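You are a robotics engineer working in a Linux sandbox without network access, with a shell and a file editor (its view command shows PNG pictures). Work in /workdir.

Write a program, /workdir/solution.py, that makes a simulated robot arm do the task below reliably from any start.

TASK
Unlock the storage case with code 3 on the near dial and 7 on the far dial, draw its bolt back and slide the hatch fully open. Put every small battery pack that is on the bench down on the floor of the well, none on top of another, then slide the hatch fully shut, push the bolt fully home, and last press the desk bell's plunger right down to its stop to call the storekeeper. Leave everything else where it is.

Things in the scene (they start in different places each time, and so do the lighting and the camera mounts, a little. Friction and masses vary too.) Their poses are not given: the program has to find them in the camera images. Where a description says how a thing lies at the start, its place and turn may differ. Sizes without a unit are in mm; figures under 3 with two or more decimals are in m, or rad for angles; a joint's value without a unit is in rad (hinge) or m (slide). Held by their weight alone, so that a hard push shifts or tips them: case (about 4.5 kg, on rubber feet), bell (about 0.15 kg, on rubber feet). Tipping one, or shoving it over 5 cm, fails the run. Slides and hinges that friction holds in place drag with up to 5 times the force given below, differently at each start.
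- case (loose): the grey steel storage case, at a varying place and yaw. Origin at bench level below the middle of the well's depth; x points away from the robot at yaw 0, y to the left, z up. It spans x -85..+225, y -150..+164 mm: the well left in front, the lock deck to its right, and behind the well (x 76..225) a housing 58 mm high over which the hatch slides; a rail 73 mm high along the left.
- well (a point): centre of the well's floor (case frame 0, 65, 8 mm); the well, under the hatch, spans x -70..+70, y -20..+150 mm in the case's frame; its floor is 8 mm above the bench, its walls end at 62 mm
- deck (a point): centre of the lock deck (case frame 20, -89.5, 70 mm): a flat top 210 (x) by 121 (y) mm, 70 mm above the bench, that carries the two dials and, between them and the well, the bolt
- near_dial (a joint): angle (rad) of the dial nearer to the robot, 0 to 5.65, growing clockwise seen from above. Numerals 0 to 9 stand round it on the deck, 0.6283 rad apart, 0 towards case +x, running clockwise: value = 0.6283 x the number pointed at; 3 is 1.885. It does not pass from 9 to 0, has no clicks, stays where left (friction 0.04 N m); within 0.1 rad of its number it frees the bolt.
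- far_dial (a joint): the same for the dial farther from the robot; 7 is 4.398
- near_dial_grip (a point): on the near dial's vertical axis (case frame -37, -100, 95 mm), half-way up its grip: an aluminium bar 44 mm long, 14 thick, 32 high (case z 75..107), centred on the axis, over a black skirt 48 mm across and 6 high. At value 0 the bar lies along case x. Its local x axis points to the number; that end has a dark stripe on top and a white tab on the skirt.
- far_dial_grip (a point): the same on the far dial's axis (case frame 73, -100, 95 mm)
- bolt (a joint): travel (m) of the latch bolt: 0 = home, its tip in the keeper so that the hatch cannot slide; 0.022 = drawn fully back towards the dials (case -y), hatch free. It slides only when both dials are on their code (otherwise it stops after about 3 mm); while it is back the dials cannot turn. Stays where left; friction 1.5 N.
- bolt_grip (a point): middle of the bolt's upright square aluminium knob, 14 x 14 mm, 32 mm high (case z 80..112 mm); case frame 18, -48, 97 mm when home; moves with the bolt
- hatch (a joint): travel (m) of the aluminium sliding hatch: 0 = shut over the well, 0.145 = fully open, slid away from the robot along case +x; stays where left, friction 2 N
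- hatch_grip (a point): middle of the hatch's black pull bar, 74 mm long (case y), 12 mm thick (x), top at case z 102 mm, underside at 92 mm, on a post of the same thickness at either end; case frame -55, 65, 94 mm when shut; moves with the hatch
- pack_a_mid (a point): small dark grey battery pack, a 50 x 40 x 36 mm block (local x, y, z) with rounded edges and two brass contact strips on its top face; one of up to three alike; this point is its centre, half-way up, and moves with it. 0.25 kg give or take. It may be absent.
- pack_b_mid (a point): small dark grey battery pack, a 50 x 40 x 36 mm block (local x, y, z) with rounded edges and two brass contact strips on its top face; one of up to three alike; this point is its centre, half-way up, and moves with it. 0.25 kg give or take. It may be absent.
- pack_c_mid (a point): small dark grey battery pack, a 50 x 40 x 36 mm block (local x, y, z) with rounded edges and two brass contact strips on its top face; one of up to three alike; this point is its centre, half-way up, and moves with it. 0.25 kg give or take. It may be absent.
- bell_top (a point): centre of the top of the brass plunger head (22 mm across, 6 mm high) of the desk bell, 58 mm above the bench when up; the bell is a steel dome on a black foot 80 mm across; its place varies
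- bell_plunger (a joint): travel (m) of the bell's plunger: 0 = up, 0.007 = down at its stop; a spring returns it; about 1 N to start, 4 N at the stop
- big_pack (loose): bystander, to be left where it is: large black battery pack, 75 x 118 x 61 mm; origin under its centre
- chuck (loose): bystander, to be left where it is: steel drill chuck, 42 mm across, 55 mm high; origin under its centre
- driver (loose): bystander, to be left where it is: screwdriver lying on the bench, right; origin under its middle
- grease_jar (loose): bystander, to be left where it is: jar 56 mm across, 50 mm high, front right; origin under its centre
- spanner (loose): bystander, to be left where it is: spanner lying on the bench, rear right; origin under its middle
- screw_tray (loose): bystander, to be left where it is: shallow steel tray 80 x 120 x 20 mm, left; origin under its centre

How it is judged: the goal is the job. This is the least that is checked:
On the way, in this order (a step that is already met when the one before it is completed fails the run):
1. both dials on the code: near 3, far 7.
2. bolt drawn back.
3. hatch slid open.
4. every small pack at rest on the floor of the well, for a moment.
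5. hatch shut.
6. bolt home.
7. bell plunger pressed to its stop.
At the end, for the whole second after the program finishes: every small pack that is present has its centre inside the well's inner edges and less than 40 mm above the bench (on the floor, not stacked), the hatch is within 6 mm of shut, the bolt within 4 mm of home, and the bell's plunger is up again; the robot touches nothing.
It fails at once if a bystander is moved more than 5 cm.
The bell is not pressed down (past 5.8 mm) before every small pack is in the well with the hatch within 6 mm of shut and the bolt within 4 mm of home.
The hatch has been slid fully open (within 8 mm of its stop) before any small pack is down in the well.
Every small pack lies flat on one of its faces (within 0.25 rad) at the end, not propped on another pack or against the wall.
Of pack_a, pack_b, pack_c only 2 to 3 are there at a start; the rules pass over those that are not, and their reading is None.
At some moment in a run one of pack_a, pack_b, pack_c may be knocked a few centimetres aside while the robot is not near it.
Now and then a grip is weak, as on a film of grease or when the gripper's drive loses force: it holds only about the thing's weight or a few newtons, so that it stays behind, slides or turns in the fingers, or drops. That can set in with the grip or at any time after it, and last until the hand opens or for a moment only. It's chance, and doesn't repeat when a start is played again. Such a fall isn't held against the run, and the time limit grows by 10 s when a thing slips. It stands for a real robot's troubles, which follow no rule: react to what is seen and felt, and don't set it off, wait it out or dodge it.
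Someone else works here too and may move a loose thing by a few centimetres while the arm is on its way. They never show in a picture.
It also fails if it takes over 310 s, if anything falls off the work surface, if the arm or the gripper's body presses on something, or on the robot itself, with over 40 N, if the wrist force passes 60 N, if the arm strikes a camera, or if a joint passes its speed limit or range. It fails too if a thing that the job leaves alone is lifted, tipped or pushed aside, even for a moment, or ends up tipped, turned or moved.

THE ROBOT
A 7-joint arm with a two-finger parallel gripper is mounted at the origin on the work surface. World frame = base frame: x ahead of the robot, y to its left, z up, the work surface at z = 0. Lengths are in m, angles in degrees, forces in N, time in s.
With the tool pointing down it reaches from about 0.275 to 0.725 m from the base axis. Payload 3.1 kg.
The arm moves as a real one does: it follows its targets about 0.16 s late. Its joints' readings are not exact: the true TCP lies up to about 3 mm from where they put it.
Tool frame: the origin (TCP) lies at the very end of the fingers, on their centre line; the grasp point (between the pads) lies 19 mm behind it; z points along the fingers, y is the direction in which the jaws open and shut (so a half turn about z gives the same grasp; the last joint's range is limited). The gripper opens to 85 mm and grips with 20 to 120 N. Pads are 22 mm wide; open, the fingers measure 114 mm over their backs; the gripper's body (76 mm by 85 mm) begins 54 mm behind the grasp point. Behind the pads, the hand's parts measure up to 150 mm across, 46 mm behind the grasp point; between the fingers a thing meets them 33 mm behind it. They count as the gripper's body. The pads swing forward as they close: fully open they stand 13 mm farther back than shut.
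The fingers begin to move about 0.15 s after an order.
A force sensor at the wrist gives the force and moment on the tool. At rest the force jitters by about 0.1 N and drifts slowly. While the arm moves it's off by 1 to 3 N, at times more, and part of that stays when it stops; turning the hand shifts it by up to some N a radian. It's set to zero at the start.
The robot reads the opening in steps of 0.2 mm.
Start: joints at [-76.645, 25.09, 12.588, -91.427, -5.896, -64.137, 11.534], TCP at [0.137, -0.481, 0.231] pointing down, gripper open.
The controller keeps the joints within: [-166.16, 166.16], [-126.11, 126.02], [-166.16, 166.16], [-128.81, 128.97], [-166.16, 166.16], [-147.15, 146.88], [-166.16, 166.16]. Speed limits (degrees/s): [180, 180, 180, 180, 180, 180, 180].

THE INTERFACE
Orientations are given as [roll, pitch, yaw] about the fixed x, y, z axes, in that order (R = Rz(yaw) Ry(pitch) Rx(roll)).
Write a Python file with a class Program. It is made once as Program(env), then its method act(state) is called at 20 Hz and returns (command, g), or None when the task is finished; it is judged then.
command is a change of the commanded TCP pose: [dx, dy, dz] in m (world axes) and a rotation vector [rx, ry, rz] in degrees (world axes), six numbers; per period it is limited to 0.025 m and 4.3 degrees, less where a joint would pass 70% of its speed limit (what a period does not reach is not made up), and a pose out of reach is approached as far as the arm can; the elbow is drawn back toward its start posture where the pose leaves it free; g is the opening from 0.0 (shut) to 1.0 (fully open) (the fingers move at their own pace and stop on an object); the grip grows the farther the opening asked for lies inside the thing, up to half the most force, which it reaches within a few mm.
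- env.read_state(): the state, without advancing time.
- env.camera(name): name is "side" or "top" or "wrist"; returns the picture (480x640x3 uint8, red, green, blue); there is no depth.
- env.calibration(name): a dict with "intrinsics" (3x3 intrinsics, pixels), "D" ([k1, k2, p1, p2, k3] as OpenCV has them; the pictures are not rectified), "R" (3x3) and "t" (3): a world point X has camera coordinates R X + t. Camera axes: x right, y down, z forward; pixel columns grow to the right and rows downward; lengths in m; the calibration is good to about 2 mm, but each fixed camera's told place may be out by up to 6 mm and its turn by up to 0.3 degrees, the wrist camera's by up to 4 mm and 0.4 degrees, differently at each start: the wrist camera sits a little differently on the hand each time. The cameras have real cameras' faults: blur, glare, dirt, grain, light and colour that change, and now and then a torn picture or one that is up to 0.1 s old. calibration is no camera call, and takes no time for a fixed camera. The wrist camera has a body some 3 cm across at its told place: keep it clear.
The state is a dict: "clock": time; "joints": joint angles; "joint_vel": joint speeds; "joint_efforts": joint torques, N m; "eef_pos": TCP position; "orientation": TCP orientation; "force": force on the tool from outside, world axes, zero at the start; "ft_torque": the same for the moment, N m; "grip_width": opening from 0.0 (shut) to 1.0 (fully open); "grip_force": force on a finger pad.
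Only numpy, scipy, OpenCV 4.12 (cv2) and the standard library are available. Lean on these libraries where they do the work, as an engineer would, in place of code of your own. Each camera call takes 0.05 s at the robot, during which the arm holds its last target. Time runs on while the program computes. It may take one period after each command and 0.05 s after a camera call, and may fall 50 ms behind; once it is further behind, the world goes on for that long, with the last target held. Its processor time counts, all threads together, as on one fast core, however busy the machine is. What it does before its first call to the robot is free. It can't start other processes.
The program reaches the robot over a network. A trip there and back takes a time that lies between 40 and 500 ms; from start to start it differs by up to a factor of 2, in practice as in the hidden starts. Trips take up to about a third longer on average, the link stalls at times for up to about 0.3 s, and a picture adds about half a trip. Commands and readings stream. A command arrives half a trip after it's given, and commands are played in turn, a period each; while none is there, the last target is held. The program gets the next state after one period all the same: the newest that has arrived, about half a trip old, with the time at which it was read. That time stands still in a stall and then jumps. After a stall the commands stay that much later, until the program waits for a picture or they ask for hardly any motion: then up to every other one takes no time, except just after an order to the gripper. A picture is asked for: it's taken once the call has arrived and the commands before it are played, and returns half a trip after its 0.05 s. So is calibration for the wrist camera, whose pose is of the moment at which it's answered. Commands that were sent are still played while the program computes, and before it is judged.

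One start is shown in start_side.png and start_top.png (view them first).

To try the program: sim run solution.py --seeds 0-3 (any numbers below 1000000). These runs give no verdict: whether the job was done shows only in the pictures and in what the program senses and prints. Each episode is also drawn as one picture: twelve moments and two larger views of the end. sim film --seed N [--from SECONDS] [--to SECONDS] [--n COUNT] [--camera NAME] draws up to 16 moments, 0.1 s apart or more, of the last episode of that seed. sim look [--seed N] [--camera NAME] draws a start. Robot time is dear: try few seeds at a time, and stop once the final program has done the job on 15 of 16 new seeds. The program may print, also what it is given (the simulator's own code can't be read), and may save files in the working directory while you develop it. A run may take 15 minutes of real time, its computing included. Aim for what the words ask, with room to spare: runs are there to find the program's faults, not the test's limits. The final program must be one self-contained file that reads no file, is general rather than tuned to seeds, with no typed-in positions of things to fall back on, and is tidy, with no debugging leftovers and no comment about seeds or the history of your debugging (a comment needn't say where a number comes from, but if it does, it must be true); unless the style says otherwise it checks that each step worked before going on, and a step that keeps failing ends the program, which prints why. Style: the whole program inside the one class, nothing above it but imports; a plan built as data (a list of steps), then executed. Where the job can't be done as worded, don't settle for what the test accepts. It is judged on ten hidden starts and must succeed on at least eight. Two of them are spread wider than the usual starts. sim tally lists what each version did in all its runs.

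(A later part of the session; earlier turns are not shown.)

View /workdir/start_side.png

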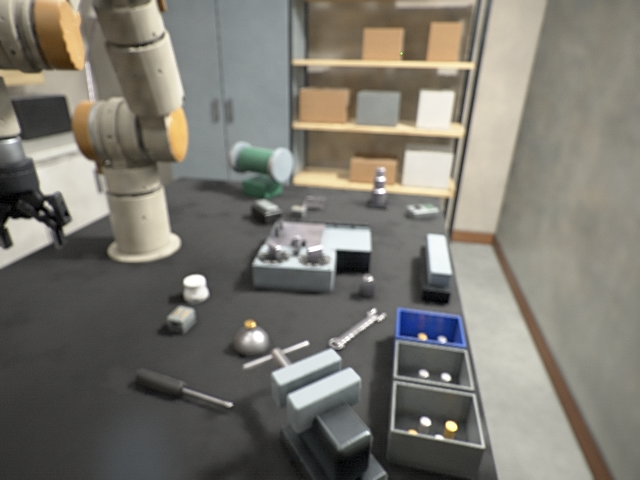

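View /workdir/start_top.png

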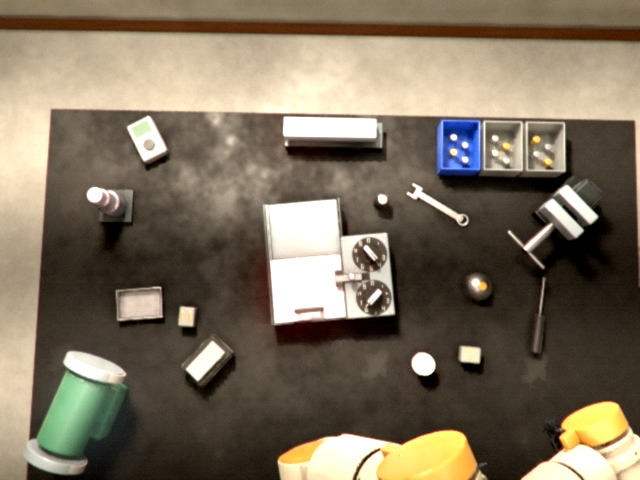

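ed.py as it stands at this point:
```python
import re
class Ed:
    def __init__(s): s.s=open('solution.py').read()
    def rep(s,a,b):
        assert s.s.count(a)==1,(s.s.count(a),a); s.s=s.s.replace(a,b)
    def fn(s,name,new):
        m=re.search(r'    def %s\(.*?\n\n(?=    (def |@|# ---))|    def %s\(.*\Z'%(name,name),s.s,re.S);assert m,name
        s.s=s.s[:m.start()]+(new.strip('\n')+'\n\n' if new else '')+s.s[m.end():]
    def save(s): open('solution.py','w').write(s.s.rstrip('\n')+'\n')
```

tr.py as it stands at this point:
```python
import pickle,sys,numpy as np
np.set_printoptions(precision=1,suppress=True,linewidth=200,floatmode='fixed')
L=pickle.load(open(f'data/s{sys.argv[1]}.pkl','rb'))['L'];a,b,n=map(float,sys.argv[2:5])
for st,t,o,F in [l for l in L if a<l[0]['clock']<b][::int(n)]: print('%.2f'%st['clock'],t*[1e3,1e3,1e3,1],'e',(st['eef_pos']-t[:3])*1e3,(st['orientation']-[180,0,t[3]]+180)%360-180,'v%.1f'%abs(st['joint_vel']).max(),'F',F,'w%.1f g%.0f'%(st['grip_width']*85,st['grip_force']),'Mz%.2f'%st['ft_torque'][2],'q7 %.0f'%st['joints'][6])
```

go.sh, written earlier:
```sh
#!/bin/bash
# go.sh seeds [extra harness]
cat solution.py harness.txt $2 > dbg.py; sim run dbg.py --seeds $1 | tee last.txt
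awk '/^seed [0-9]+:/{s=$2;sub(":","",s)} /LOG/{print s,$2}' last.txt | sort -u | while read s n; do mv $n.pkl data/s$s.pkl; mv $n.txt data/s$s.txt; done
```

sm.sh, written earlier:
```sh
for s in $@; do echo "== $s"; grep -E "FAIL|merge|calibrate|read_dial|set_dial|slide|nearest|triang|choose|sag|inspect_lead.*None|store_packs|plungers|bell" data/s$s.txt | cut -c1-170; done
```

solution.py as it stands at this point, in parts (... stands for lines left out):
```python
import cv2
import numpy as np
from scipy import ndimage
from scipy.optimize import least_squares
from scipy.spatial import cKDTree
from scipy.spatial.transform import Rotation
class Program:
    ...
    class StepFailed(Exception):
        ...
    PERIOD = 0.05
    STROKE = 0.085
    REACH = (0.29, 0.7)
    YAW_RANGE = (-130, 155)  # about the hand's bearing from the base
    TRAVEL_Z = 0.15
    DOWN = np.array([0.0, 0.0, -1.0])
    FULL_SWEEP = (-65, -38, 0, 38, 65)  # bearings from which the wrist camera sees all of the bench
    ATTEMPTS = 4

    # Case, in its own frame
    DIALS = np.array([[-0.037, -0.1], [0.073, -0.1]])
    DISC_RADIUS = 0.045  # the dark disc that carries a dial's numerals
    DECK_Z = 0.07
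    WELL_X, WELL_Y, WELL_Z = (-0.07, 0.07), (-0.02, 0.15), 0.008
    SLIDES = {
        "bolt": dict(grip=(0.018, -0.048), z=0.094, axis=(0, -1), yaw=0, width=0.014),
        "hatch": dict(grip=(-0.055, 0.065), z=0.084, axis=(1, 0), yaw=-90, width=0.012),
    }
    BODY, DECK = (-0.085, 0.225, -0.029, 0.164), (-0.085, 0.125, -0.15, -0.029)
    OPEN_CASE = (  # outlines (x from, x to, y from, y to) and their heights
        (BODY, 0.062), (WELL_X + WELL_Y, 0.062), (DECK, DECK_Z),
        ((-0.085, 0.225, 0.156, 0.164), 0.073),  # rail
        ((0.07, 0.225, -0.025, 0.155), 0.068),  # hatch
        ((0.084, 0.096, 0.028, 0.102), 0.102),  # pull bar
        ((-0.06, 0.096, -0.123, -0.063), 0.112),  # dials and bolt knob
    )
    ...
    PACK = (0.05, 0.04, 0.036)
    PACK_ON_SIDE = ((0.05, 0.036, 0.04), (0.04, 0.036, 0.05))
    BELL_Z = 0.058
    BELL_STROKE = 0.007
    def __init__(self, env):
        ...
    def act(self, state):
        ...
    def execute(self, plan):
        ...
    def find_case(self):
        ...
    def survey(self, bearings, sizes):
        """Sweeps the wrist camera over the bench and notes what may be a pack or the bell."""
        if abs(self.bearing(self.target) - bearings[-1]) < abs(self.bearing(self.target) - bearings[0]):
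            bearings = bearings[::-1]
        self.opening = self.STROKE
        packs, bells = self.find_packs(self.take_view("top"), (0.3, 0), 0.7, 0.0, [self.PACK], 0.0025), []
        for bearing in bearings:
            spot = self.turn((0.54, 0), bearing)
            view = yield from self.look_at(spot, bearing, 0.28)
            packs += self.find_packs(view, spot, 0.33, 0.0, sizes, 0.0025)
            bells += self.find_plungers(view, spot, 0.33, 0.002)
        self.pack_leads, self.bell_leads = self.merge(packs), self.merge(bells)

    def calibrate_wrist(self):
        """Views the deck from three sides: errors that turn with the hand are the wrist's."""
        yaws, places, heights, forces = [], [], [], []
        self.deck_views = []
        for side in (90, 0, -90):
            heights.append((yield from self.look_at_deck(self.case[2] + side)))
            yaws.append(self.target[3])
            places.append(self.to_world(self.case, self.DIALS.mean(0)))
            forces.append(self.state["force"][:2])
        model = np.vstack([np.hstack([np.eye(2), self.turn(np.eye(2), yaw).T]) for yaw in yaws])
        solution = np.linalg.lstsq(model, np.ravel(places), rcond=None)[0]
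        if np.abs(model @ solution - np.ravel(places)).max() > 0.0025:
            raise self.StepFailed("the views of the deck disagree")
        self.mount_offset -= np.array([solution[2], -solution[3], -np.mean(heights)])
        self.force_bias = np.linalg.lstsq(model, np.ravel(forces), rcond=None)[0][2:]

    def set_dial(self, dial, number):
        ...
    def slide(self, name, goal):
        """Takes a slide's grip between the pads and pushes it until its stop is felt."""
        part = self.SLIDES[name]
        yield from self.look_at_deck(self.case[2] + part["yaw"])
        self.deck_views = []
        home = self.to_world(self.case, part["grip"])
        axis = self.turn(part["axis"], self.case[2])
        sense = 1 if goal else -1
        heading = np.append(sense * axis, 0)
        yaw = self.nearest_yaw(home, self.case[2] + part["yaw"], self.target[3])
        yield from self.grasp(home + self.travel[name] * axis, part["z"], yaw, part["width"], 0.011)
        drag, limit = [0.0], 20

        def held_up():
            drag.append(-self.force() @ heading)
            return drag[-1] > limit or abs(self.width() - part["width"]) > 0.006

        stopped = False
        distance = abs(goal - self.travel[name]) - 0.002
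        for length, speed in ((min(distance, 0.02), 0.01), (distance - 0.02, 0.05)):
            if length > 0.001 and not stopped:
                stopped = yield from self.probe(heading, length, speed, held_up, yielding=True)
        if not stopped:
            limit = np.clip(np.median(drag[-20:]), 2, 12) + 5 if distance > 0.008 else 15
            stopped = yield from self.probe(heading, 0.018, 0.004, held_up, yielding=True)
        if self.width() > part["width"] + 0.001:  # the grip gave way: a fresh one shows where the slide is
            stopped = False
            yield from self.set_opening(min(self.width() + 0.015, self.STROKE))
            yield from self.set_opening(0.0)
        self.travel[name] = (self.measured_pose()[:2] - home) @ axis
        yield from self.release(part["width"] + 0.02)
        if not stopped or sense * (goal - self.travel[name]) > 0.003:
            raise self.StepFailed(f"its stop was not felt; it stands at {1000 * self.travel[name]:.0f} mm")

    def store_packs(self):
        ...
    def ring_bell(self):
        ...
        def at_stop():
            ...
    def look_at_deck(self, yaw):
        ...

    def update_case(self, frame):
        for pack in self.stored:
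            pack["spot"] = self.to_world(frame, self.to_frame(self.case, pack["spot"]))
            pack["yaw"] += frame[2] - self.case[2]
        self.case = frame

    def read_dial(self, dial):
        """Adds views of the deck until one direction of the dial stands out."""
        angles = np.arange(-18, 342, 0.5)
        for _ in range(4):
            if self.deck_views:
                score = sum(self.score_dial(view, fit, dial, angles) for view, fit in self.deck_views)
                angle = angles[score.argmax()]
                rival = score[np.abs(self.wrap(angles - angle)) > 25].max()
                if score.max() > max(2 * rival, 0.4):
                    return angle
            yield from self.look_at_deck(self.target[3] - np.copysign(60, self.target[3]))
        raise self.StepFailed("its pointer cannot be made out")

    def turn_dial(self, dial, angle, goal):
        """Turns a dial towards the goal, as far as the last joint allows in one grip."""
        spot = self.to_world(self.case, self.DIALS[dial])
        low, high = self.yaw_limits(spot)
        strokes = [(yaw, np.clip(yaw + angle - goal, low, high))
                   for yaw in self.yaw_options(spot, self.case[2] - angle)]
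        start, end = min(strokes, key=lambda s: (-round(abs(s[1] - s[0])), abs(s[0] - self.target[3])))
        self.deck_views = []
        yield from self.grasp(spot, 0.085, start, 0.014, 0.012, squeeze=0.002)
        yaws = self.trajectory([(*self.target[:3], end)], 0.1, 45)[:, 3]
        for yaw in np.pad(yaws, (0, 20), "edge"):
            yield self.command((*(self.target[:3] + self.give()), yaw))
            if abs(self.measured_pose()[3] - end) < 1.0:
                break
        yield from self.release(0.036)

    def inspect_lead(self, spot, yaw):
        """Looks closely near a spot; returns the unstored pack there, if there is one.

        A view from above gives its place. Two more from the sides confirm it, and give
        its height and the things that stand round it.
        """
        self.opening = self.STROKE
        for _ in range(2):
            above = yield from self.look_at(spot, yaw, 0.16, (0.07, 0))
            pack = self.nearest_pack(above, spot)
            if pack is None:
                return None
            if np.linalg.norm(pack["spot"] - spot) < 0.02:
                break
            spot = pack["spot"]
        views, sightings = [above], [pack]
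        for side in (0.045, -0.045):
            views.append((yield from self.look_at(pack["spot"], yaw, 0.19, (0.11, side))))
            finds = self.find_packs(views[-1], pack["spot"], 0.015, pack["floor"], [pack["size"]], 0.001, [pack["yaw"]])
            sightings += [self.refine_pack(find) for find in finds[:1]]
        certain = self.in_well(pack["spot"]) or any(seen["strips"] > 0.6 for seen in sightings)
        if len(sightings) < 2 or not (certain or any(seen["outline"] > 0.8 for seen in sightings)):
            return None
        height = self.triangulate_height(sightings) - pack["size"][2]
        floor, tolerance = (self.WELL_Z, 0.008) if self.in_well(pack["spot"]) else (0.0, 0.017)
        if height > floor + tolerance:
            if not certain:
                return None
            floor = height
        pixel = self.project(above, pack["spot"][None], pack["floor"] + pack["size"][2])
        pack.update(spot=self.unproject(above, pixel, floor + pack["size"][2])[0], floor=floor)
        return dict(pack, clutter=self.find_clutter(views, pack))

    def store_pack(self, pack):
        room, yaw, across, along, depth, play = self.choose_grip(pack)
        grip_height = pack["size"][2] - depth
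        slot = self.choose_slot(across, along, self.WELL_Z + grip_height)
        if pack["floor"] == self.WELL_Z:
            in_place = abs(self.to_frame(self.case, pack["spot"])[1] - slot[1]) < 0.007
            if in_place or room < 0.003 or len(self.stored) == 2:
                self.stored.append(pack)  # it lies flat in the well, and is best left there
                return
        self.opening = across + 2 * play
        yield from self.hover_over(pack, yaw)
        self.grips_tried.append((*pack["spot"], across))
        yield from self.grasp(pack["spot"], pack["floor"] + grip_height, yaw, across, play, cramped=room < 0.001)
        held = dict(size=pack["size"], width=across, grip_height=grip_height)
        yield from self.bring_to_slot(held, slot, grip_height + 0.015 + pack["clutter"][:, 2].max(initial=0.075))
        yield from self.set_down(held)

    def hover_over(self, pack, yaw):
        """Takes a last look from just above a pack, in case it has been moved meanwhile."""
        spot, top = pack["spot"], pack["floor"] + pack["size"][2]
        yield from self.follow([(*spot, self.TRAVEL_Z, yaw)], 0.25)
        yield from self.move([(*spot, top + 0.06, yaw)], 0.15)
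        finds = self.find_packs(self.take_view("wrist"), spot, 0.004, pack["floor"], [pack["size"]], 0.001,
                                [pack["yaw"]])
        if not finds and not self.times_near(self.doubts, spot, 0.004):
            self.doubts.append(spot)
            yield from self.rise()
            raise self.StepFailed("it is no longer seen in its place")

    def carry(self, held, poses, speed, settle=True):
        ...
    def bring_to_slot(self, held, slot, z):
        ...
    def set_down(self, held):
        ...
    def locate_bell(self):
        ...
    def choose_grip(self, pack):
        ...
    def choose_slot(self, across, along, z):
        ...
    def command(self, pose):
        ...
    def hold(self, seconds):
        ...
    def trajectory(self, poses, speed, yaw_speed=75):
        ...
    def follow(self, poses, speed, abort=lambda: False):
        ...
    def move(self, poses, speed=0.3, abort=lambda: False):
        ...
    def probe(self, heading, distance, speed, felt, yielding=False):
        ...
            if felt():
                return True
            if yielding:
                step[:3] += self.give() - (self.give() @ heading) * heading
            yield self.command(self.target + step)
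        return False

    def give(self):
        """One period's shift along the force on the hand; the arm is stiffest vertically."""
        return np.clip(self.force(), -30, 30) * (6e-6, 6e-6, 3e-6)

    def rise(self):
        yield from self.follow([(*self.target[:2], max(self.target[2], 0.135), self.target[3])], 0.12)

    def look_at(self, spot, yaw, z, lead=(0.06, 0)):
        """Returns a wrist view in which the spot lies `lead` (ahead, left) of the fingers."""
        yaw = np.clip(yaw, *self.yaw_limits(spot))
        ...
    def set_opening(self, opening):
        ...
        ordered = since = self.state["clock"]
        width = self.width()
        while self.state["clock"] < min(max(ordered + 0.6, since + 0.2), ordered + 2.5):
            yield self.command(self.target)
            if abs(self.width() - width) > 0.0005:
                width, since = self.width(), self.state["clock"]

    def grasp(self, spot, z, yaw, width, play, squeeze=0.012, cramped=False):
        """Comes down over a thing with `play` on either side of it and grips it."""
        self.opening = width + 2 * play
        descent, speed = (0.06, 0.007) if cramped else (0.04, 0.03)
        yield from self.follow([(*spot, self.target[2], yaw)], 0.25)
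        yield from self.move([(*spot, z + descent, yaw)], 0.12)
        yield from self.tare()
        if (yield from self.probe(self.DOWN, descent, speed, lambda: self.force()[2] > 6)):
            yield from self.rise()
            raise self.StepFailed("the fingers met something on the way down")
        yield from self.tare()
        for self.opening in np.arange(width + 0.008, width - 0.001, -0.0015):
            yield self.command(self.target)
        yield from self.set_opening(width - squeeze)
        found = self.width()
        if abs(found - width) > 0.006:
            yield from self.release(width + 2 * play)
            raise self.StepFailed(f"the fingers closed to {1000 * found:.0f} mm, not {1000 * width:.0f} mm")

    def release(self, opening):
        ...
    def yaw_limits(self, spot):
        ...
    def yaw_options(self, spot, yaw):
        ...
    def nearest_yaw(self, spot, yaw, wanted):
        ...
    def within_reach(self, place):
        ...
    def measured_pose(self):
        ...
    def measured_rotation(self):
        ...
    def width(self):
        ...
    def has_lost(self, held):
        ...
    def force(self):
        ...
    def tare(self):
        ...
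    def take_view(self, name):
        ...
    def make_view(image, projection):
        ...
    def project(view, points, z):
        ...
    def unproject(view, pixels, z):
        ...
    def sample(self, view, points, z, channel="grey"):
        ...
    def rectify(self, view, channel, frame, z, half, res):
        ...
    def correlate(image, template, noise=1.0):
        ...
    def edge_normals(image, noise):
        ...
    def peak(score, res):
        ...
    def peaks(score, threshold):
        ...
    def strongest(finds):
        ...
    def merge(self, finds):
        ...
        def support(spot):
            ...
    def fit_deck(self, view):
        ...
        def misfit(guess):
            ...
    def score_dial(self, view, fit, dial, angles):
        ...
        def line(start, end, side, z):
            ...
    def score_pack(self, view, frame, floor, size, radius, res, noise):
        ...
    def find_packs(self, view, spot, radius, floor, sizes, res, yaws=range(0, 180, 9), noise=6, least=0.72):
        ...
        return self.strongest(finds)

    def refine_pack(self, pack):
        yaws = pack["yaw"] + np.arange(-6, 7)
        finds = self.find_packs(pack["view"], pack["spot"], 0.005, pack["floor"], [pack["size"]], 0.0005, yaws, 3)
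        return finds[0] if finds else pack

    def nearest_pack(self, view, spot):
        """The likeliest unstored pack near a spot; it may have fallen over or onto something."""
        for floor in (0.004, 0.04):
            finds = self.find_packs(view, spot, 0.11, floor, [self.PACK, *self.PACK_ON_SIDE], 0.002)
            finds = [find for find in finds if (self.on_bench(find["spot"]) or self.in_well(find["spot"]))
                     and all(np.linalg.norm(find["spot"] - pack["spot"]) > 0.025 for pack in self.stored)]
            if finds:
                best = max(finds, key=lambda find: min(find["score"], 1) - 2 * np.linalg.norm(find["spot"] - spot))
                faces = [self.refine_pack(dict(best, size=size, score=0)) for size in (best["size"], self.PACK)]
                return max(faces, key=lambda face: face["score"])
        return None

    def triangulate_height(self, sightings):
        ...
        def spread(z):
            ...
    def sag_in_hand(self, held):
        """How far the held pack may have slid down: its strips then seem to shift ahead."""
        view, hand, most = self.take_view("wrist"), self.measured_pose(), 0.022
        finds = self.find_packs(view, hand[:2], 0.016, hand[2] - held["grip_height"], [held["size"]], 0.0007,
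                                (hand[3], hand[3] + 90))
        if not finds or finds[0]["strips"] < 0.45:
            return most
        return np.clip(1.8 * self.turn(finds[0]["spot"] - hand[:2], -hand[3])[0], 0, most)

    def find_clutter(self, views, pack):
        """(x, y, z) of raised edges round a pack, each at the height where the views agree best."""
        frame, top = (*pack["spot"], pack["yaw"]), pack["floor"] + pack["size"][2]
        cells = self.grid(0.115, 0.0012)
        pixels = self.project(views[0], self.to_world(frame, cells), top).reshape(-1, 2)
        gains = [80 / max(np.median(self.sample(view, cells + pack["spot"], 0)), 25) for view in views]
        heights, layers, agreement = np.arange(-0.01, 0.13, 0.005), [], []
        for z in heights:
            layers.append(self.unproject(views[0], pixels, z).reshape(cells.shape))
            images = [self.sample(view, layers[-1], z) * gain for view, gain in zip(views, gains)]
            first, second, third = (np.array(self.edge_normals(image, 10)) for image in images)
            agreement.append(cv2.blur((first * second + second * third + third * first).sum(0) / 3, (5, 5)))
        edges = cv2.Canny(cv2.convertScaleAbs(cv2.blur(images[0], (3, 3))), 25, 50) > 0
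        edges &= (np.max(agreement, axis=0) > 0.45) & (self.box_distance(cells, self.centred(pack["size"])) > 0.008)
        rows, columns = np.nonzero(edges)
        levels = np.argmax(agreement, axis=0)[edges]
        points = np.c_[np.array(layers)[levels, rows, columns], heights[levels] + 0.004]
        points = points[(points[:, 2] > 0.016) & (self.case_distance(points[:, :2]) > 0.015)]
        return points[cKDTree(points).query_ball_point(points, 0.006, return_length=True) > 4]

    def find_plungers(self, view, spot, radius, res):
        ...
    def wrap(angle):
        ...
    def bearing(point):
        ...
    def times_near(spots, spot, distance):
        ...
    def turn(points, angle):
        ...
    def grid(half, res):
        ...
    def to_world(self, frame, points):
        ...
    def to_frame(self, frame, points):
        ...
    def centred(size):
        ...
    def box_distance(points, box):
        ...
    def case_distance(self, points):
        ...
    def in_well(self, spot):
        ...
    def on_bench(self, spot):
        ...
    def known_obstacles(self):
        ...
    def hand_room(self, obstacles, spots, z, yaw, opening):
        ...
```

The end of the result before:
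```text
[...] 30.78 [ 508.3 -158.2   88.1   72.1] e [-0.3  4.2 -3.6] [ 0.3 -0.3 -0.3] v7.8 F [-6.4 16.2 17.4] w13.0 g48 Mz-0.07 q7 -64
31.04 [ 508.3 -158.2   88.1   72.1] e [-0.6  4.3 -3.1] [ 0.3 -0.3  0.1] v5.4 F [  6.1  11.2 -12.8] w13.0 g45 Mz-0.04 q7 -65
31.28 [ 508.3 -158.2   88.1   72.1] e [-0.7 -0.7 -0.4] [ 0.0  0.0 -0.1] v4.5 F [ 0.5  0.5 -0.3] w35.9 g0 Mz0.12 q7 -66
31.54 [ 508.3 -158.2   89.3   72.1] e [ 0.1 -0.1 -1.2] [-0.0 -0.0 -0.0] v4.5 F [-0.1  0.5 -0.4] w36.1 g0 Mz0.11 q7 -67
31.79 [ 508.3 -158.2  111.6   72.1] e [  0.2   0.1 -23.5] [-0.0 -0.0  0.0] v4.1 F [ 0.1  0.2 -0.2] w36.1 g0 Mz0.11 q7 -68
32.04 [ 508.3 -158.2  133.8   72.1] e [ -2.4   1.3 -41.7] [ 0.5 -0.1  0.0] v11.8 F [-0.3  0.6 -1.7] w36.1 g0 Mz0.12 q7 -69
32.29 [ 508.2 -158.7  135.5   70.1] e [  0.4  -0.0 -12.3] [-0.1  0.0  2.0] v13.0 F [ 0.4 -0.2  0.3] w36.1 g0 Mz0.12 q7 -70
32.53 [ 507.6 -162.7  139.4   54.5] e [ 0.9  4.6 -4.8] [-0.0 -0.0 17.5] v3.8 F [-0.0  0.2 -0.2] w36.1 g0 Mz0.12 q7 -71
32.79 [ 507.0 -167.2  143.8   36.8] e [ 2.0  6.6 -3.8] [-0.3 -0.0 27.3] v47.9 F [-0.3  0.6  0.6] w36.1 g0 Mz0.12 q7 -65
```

```bash
cd /workdir; python3 - <<'E'
from ed import Ed
e=Ed()
e.rep('''    ATTEMPTS = 4
''','''    FIRM, LIGHT = 0.012, 0.0007  # squeezes; a light one drives the lock's parts without lifting the case
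    ATTEMPTS = 4
''')
e.rep("play, squeeze=0.012, cramped=False","play, squeeze, cramped=False")
e.rep('''part["width"], 0.011)''','''part["width"], 0.011, self.LIGHT)''')
e.rep("squeeze=0.002)","self.LIGHT)")
e.rep("play, cramped=room < 0.001)","play, self.FIRM, room < 0.001)")
e.rep('''part["width"] + 0.001:  # the grip''','''part["width"] + 0.002:  # the grip''')
e.rep('''            yield from self.set_opening(0.0)
''','''            yield from self.set_opening(part["width"] - self.LIGHT)
''')
e.rep("np.arange(width + 0.008, width - 0.001, -0.0015)","np.arange(width + 0.008, width, -0.0015)")
e.fn('give','''
    def give(self):
        """One period's sideways shift along the force on the hand."""
        return np.clip(self.force(), -30, 30) * (6e-6, 6e-6, 0)
''')
e.fn('look_at_deck','''
    def look_at_deck(self, yaw, aim=DIALS.mean(0)):
        """Updates the case's frame; returns how much too high the deck appears."""
        for z, lead in ((self.TRAVEL_Z, (0.06, 0)), (0.2, (0.09, 0.08)), (0.2, (0.09, -0.08)), (0.26, (0.02, 0))):
            view = yield from self.look_at(self.to_world(self.case, aim), yaw, z, lead)
            fit = self.fit_deck(view)
            if fit is not None:
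                self.update_case(fit[:3])
                self.deck_views.append((view, fit))
                return fit[3]
        raise self.StepFailed("the lock deck cannot be made out")
''')
e.fn('read_dial','''
    def read_dial(self, dial):
        """Adds views from above and round a dial until one direction stands out."""
        angles = np.arange(-18, 342, 0.5)
        shifts = [(0, 0), (0.04, 0.02), (-0.04, 0.02), (0, -0.03)]
        while True:
            if self.deck_views:
                score = sum(self.score_dial(view, fit, dial, angles) for view, fit in self.deck_views)
                angle = angles[score.argmax()]
                rival = score[np.abs(self.wrap(angles - angle)) > 25].max()
                if score.max() > max(1.7 * rival, 0.4):
                    return angle
            if not shifts:
                self.deck_views = []
                raise self.StepFailed("its pointer cannot be made out")
            yaw = self.case[2] + np.copysign(75, self.target[3] - self.case[2])
            yield from self.look_at_deck(yaw, self.DIALS[dial] + shifts.pop(0))
''')
e.rep('''                                [pack["yaw"]])
        if not finds and not''','''                                [pack["yaw"]], least=0.35)
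        seen = any(find["outline"] > 0.35 or find["strips"] > 0.65 for find in finds)  # three sides will do
        if not seen and not''')
e.rep('''if not finds or finds[0]["strips"] < 0.45:''','''if not finds:''')
e.rep("its strips then seem to shift ahead","its top then seems to shift ahead")
e.rep("0.006, return_length=True) > 4]","0.009, return_length=True) > 7]")
e.rep('''        packs, bells = self.find_packs(self.take_view("top"), (0.3, 0), 0.7, 0.0, [self.PACK], 0.0025), []
''','''        packs, bells = [], []
''')
e.rep('''0.33, 0.002)
''','''0.33, 0.002)
            if bearing in (bearings[0], bearings[-1]):  # the arm leaves the other side open from overhead
                packs += self.find_packs(self.take_view("top"), spot * (1, -1), 0.42, 0.0, sizes, 0.0025)
''')
e.rep('''        for _ in range(2):
            above''','''        for least in (0.45, 0.72):
            above''')
e.rep("self.nearest_pack(above, spot)","self.nearest_pack(above, spot, least)")
e.rep('''if np.linalg.norm(pack["spot"] - spot) < 0.02:''','''if np.linalg.norm(pack["spot"] - spot) < 0.02 and pack["score"] > 0.72:''')
e.rep("def nearest_pack(self, view, spot):","def nearest_pack(self, view, spot, least):")
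e.rep("*self.PACK_ON_SIDE], 0.002)","*self.PACK_ON_SIDE], 0.002, least=least)")
e.rep("max() > 0.0025:","max() > 0.0035:")
e.save()
E
./go.sh 3 weak.txt; ./go.sh 24,25; bash sm.sh 3 24 25 | grep -vE "choose_slot|triang"; python3 tr.py 25 65 76 12
```

```text
seed 3: ran (217.18 s, 4.32 s of it while the program computed)
  peaks (forces smoothed over 0.04 s; joint_speed as a share of its limit): {'wrist_N': 28.22, 'joint_speed': 0.46}; upsets: ['pack_a was moved 25 mm at 5.4 s', 'pack_c knocked at 32.1 s']
  printed:
    Done: every step passed its check.
    LOG data/r_242747
seed 3 drawn, picture: /workdir/pics/film_16_3.png
1 run
seed 24: ran (234.45 s, 2.74 s of it while the program computed)
  peaks (forces smoothed over 0.04 s; joint_speed as a share of its limit): {'wrist_N': 43.08, 'joint_speed': 0.46}; upsets: ['pack_b knocked at 25.7 s', 'pack_a was moved 35 mm at 99.4 s']
  printed:
    LOG data/r_737601
    Done: every step passed its check.
    LOG data/r_737601
seed 25: ran (235.77 s, 2.56 s of it while the program computed)
  peaks (forces smoothed over 0.04 s; joint_speed as a share of its limit): {'wrist_N': 29.65, 'joint_speed': 0.48}
  printed:
    Done: every step passed its check.
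    LOG data/r_023121
seed 24 drawn, picture: /workdir/pics/film_18_24.png
seed 25 drawn, picture: /workdir/pics/film_18_25.png
2 run
== 3
  12.1 v6     merge -> [[ 0.5244 -0.3157] [ 0.4061 -0.3287]]
  12.1 v6     merge -> [[0.6194 0.2422]]
  21.2 v9  calibrate_wrist[] -> None F4.3 w84.9 [[ 0.0801  0.0069 -0.1409] [-0.7121  1.1388]]
  21.2 v9  read_dial[0] -> 269 F0.0 w84.9 
  34.0 v10 read_dial[0] -> 105 F2.4 w36.1 
  42.2 v11 read_dial[0] -> 105.5 F1.7 w36.1 
  42.2 v11 set_dial[0 3] -> None F28.7 w36.1 
  42.2 v11 read_dial[1] -> 146.5 F0.0 w36.1 
  54.0 v12 read_dial[1] -> 249.5 F2.6 w36.1 
  54.0 v12 set_dial[1 7] -> None F28.7 w36.1 
  66.8 v13 slide[bolt 0.022] -> None F11.2 w34.0 {bol=0.02212 hat=0}
  83.4 v14 slide[hatch 0.145] -> None F28.2 w32.1 {bol=0.02212 hat=0.1458}
  86.3 v15    nearest_pack -> {spo=[ 0.4968 -0.2344] yaw=175 siz=[0.05 0.04 0.036] flo=0.004 sco=1.825 out=0.721 str=0.9522}
  87.8 v16    nearest_pack -> {spo=[ 0.4956 -0.2322] yaw=174 siz=[0.05 0.04 0.036] flo=0.004 sco=1.756 out=0.6111 str=0.9727}
  91.3 v18    choose_grip -> [-0.002428 -96 0.05 0.04 0.023 0.007]
 107.6 v19 TAMPER dial
 113.3 v20 TAMPER hatch
 114.4 v21    sag_in_hand -> 0.00252
 124.1 v22 set_down[{siz=[0.05 0.04 0.036] wid=0.05 gri=0.013}] -> None F18.0 w59.9 
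 126.9 v23    nearest_pack -> {spo=[ 0.3925 -0.3086] yaw=24 siz=[0.05 0.04 0.036] flo=0.004 sco=2.076 out=0.9437 str=0.9662}
 128.1 v24    nearest_pack -> {spo=[ 0.3926 -0.3075] yaw=23 siz=[0.05 0.04 0.036] flo=0.004 sco=2.124 out=0.9739 str=0.9749}
 131.3 v26    choose_grip -> [0.02809 -67 0.05 0.04 0.023 0.007]
 145.5 v29    sag_in_hand -> 0.0063
 155.1 v30 set_down[{siz=[0.05 0.04 0.036] wid=0.05 gri=0.013}] -> None F18.6 w59.9 
 170.1 v37    merge -> []
 170.1 v37    merge -> [[0.6175 0.2425]]
 170.1 v37 store_packs[] -> None F18.6 w84.9 
 189.0 v38 slide[hatch 0] -> None F27.1 w32.1 {bol=0.02212 hat=0.000112}
 202.0 v39 slide[bolt 0] -> None F26.9 w34.0 {bol=-0.0002192 hat=0.000112}
 206.2 v41 locate_bell[] -> [0.6185 0.2425] F2.7 w84.9 
 215.7 v41 ring_bell[] -> None F13.1 w0.0 
== 24
  13.0 v6     merge -> [[ 0.5131 -0.2821] [0.3325 0.394 ] [0.5447 0.3323]]
  13.0 v6     merge -> [[ 0.3914 -0.4242] [0.5474 0.2922] [0.4217 0.5423]]
  22.7 v9  calibrate_wrist[] -> None F5.2 w84.9 [[ 0.0771  0.0101 -0.1443] [-1.0287 -1.7411]]
  22.7 v9  read_dial[0] -> 206 F0.0 w84.9 
  34.4 v10 read_dial[0] -> 106 F2.4 w36.1 
  34.4 v10 set_dial[0 3] -> None F44.0 w36.1 
  34.4 v10 read_dial[1] -> 76.5 F0.0 w36.1 
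  47.5 v11 read_dial[1] -> 250.5 F3.2 w36.1 
  47.5 v11 set_dial[1 7] -> None F27.1 w36.1 
  60.8 v12 slide[bolt 0.022] -> None F11.4 w34.0 {bol=0.02215 hat=0}
  78.0 v13 slide[hatch 0.145] -> None F26.2 w32.1 {bol=0.02215 hat=0.1459}
  80.7 v14    nearest_pack -> {spo=[ 0.5089 -0.2857] yaw=128 siz=[0.05 0.04 0.036] flo=0.004 sco=1.87 out=0.9803 str=0.845}
  84.4 v16    choose_grip -> [0.01973 -52 0.04 0.05 0.023 0.007]
 100.4 v19    sag_in_hand -> 0.00126
 110.0 v20 set_down[{siz=[0.05 0.04 0.036] wid=0.04 gri=0.013}] -> None F16.3 w50.0 
 113.7 v21    nearest_pack -> {spo=[0.3545 0.3244] yaw=117 siz=[0.05 0.036 0.04] flo=0.004 sco=0 out=0.8782 str=0}
 115.8 v22    nearest_pack -> {spo=[0.3559 0.3195] yaw=118 siz=[0.05 0.04 0.036] flo=0.004 sco=0.9783 out=0.9783 str=1.713e-17}
 119.4 v24    choose_grip -> [0.02126 28 0.05 0.04 0.023 0.007]
 135.6 v27    sag_in_hand -> 0
 145.3 v28 set_down[{siz=[0.05 0.04 0.036] wid=0.05 gri=0.013}] -> None F16.9 w59.9 
 148.5 v29    nearest_pack -> {spo=[0.5177 0.3128] yaw=3 siz=[0.05 0.04 0.036] flo=0.004 sco=0.9708 out=0.9708 str=0.08519}
 150.5 v30    nearest_pack -> {spo=[0.5157 0.3108] yaw=3 siz=[0.05 0.04 0.036] flo=0.004 sco=0.9808 out=0.9808 str=0.1124}
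 154.1 v32    choose_grip -> [0.1811 -87 0.05 0.04 0.023 0.007]
 172.5 v35    sag_in_hand -> 0.022
 186.0 v36 set_down[{siz=[0.05 0.04 0.036] wid=0.05 gri=0.013}] -> None F18.3 w59.9 
 186.0 v36 store_packs[] -> None F18.3 w59.9 
 202.8 v37 slide[hatch 0] -> None F30.9 w32.1 {bol=0.02215 hat=0.0004341}
 216.8 v38 slide[bolt 0] -> None F26.0 w34.0 {bol=-0.0001492 hat=0.0004341}
 223.0 v41 locate_bell[] -> [ 0.3849 -0.4282] F2.3 w84.9 
 232.9 v41 ring_bell[] -> None F20.1 w0.0 
== 25
  12.2 v6     merge -> [[ 0.503  -0.2861] [ 0.4267 -0.243 ] [0.5344 0.2357]]
  12.2 v6     merge -> [[0.6154 0.3202]]
  21.1 v9  calibrate_wrist[] -> None F2.5 w84.9 [[ 0.0817  0.0097 -0.1421] [ 0.1813 -0.5158]]
  21.1 v9  read_dial[0] -> 229 F0.0 w84.9 
  32.9 v10 read_dial[0] -> 104 F2.4 w36.1 
  41.0 v11 read_dial[0] -> 107 F1.7 w36.1 
  41.0 v11 set_dial[0 3] -> None F30.2 w36.1 
  41.0 v11 read_dial[1] -> 135.5 F0.0 w36.1 
  53.1 v12 read_dial[1] -> 249 F2.9 w36.1 
  61.3 v13 read_dial[1] -> 249.5 F2.3 w36.1 
  61.3 v13 set_dial[1 7] -> None F24.4 w36.1 
  74.2 v14 slide[bolt 0.022] -> None F12.5 w34.0 {bol=0.02221 hat=0}
  90.9 v15 slide[hatch 0.145] -> None F25.4 w32.1 {bol=0.02221 hat=0.1459}
  93.4 v16    nearest_pack -> {spo=[ 0.5007 -0.2912] yaw=172 siz=[0.05 0.04 0.036] flo=0.004 sco=2.099 out=0.9682 str=0.9656}
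  97.0 v18    choose_grip -> [0.03966 -8 0.04 0.05 0.023 0.007]
 112.7 v21    sag_in_hand -> 0.00252
 122.6 v22 set_down[{siz=[0.05 0.04 0.036] wid=0.04 gri=0.013}] -> None F13.6 w50.0 
 125.4 v23    nearest_pack -> {spo=[ 0.4253 -0.2457] yaw=58 siz=[0.05 0.04 0.036] flo=0.004 sco=2.094 out=0.9661 str=0.9642}
 128.8 v25    choose_grip -> [0.03625 -122 0.04 0.05 0.023 0.007]
 144.4 v28    sag_in_hand -> 0.00126
 154.1 v29 set_down[{siz=[0.05 0.04 0.036] wid=0.04 gri=0.013}] -> None F18.8 w50.0 
 157.1 v30    nearest_pack -> {spo=[0.5379 0.2317] yaw=2 siz=[0.05 0.04 0.036] flo=0.004 sco=2.041 out=0.9194 str=0.9608}
 161.1 v32    choose_grip -> [0.03689 -88 0.05 0.04 0.023 0.007]
 178.2 v35    sag_in_hand -> 0
 187.9 v36 set_down[{siz=[0.05 0.04 0.036] wid=0.05 gri=0.013}] -> None F16.7 w59.9 
 187.9 v36 store_packs[] -> None F18.8 w59.9 
 204.6 v37 slide[hatch 0] -> None F30.5 w32.1 {bol=0.02221 hat=0.0006039}
 217.4 v38 slide[bolt 0] -> None F13.1 w34.0 {bol=-0.0002057 hat=0.0006039}
 224.3 v41 locate_bell[] -> [0.6179 0.3167] F2.4 w84.9 
 234.3 v41 ring_bell[] -> None F12.6 w0.0 
65.05 [523.0 -66.5 134.0  -2.3] e [ 1.2 -0.4  7.2] [ 0.0 -0.1 -0.1] v8.5 F [-0.1 -0.2 -0.0] w36.1 g0 Mz0.01 q7 12
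65.64 [523.0 -66.5 132.2  -2.3] e [-1.9 -0.2  1.0] [-0.1  0.2  0.0] v1.9 F [ 0.2  0.2 -0.4] w36.1 g0 Mz0.02 q7 11
66.07 [523.0 -66.5 114.7  -2.3] e [ 0.2 -0.0 15.6] [-0.0 -0.0 -0.0] v3.7 F [-0.1  0.2 -0.1] w36.1 g0 Mz0.01 q7 11
66.84 [523.0 -66.5  97.0  -2.3] e [ 0.2  0.1 14.3] [ 0.0 -0.0 -0.0] v4.0 F [-0.2  0.3 -0.1] w36.1 g0 Mz-0.01 q7 11
67.45 [523.0 -66.5  94.0  -2.3] e [-0.1 -0.1  0.7] [-0.0  0.0  0.0] v1.5 F [-0.2  0.0  0.0] w36.1 g0 Mz-0.01 q7 11
68.04 [523.0 -66.5  94.0  -2.3] e [-1.3  0.1 -0.6] [0.0 0.1 0.0] v1.4 F [ 0.3 -0.3 -0.1] w36.1 g0 Mz0.01 q7 10
68.65 [523.0 -66.5  94.0  -2.3] e [ 0.0  0.0 -0.0] [ 0.0 -0.0 -0.0] v0.7 F [-0.7 -0.2  0.8] w13.7 g13 Mz-0.00 q7 10
69.25 [522.7 -71.5  94.0  -2.3] e [ 0.4  5.0 -0.0] [ 0.0 -0.0  0.0] v1.0 F [-2.1  1.3  2.5] w13.7 g13 Mz0.01 q7 10
69.84 [522.2 -77.5  94.0  -2.3] e [ 0.9  9.1 -0.1] [ 0.1 -0.0  0.4] v1.4 F [-4.9  3.5  6.0] w13.7 g14 Mz-0.08 q7 9
70.45 [521.5 -83.4  94.0  -2.3] e [ 1.3  8.8 -0.1] [ 0.1 -0.1  0.3] v1.4 F [-5.1  3.7  5.6] w13.7 g14 Mz-0.09 q7 8
71.05 [521.1 -86.4  94.0  -2.3] e [ 1.5  5.9 -0.1] [ 0.1 -0.1  0.3] v1.2 F [-4.6  3.8  5.7] w13.7 g14 Mz-0.09 q7 7
71.65 [520.7 -87.2  94.0  -2.3] e [ 1.6  4.3 -0.1] [ 0.1 -0.1  0.3] v0.5 F [-2.3  3.6  3.2] w13.7 g14 Mz-0.07 q7 7
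72.25 [520.8 -89.6  94.0  -2.3] e [1.2 1.8 0.0] [ 0.0 -0.2  0.0] v0.5 F [ 4.8  3.0 -3.7] w13.7 g13 Mz0.01 q7 7
72.84 [521.0 -92.0  94.0  -2.3] e [ 1.0  3.3 -0.0] [ 0.1 -0.1  0.1] v0.5 F [ 3.0  8.1 -0.1] w13.7 g13 Mz0.02 q7 6
73.44 [521.0 -92.0  94.0  -2.3] e [-0.8 -1.0  0.0] [-0.0  0.1 -0.1] v0.1 F [ 0.3 -0.1  0.0] w34.0 g0 Mz0.02 q7 6
74.04 [521.0 -92.0 131.6  -2.3] e [ -0.9  -1.3 -37.2] [-0.0  0.2 -0.1] v6.7 F [ 0.6 -0.1  0.0] w34.0 g0 Mz0.01 q7 6
74.64 [521.6 -83.6 138.7 -24.8] e [-0.7 -7.9 -4.2] [ 0.1  0.0 21.9] v15.0 F [-0.0 -0.1 -0.5] w34.0 g0 Mz0.00 q7 6
75.25 [522.8 -66.9 146.2 -69.8] e [  0.6 -12.1  -1.9] [ 0.3 -0.2 28.5] v69.4 F [ 0.2  0.1 -0.2] w34.0 g0 Mz0.00 q7 41
75.85 [523.3 -58.5 150.0 -92.3] e [ 1.2 -3.4  1.4] [0.4 0.2 6.9] v55.0 F [-0.1  0.3 -1.0] w34.0 g0 Mz0.01 q7 82
```

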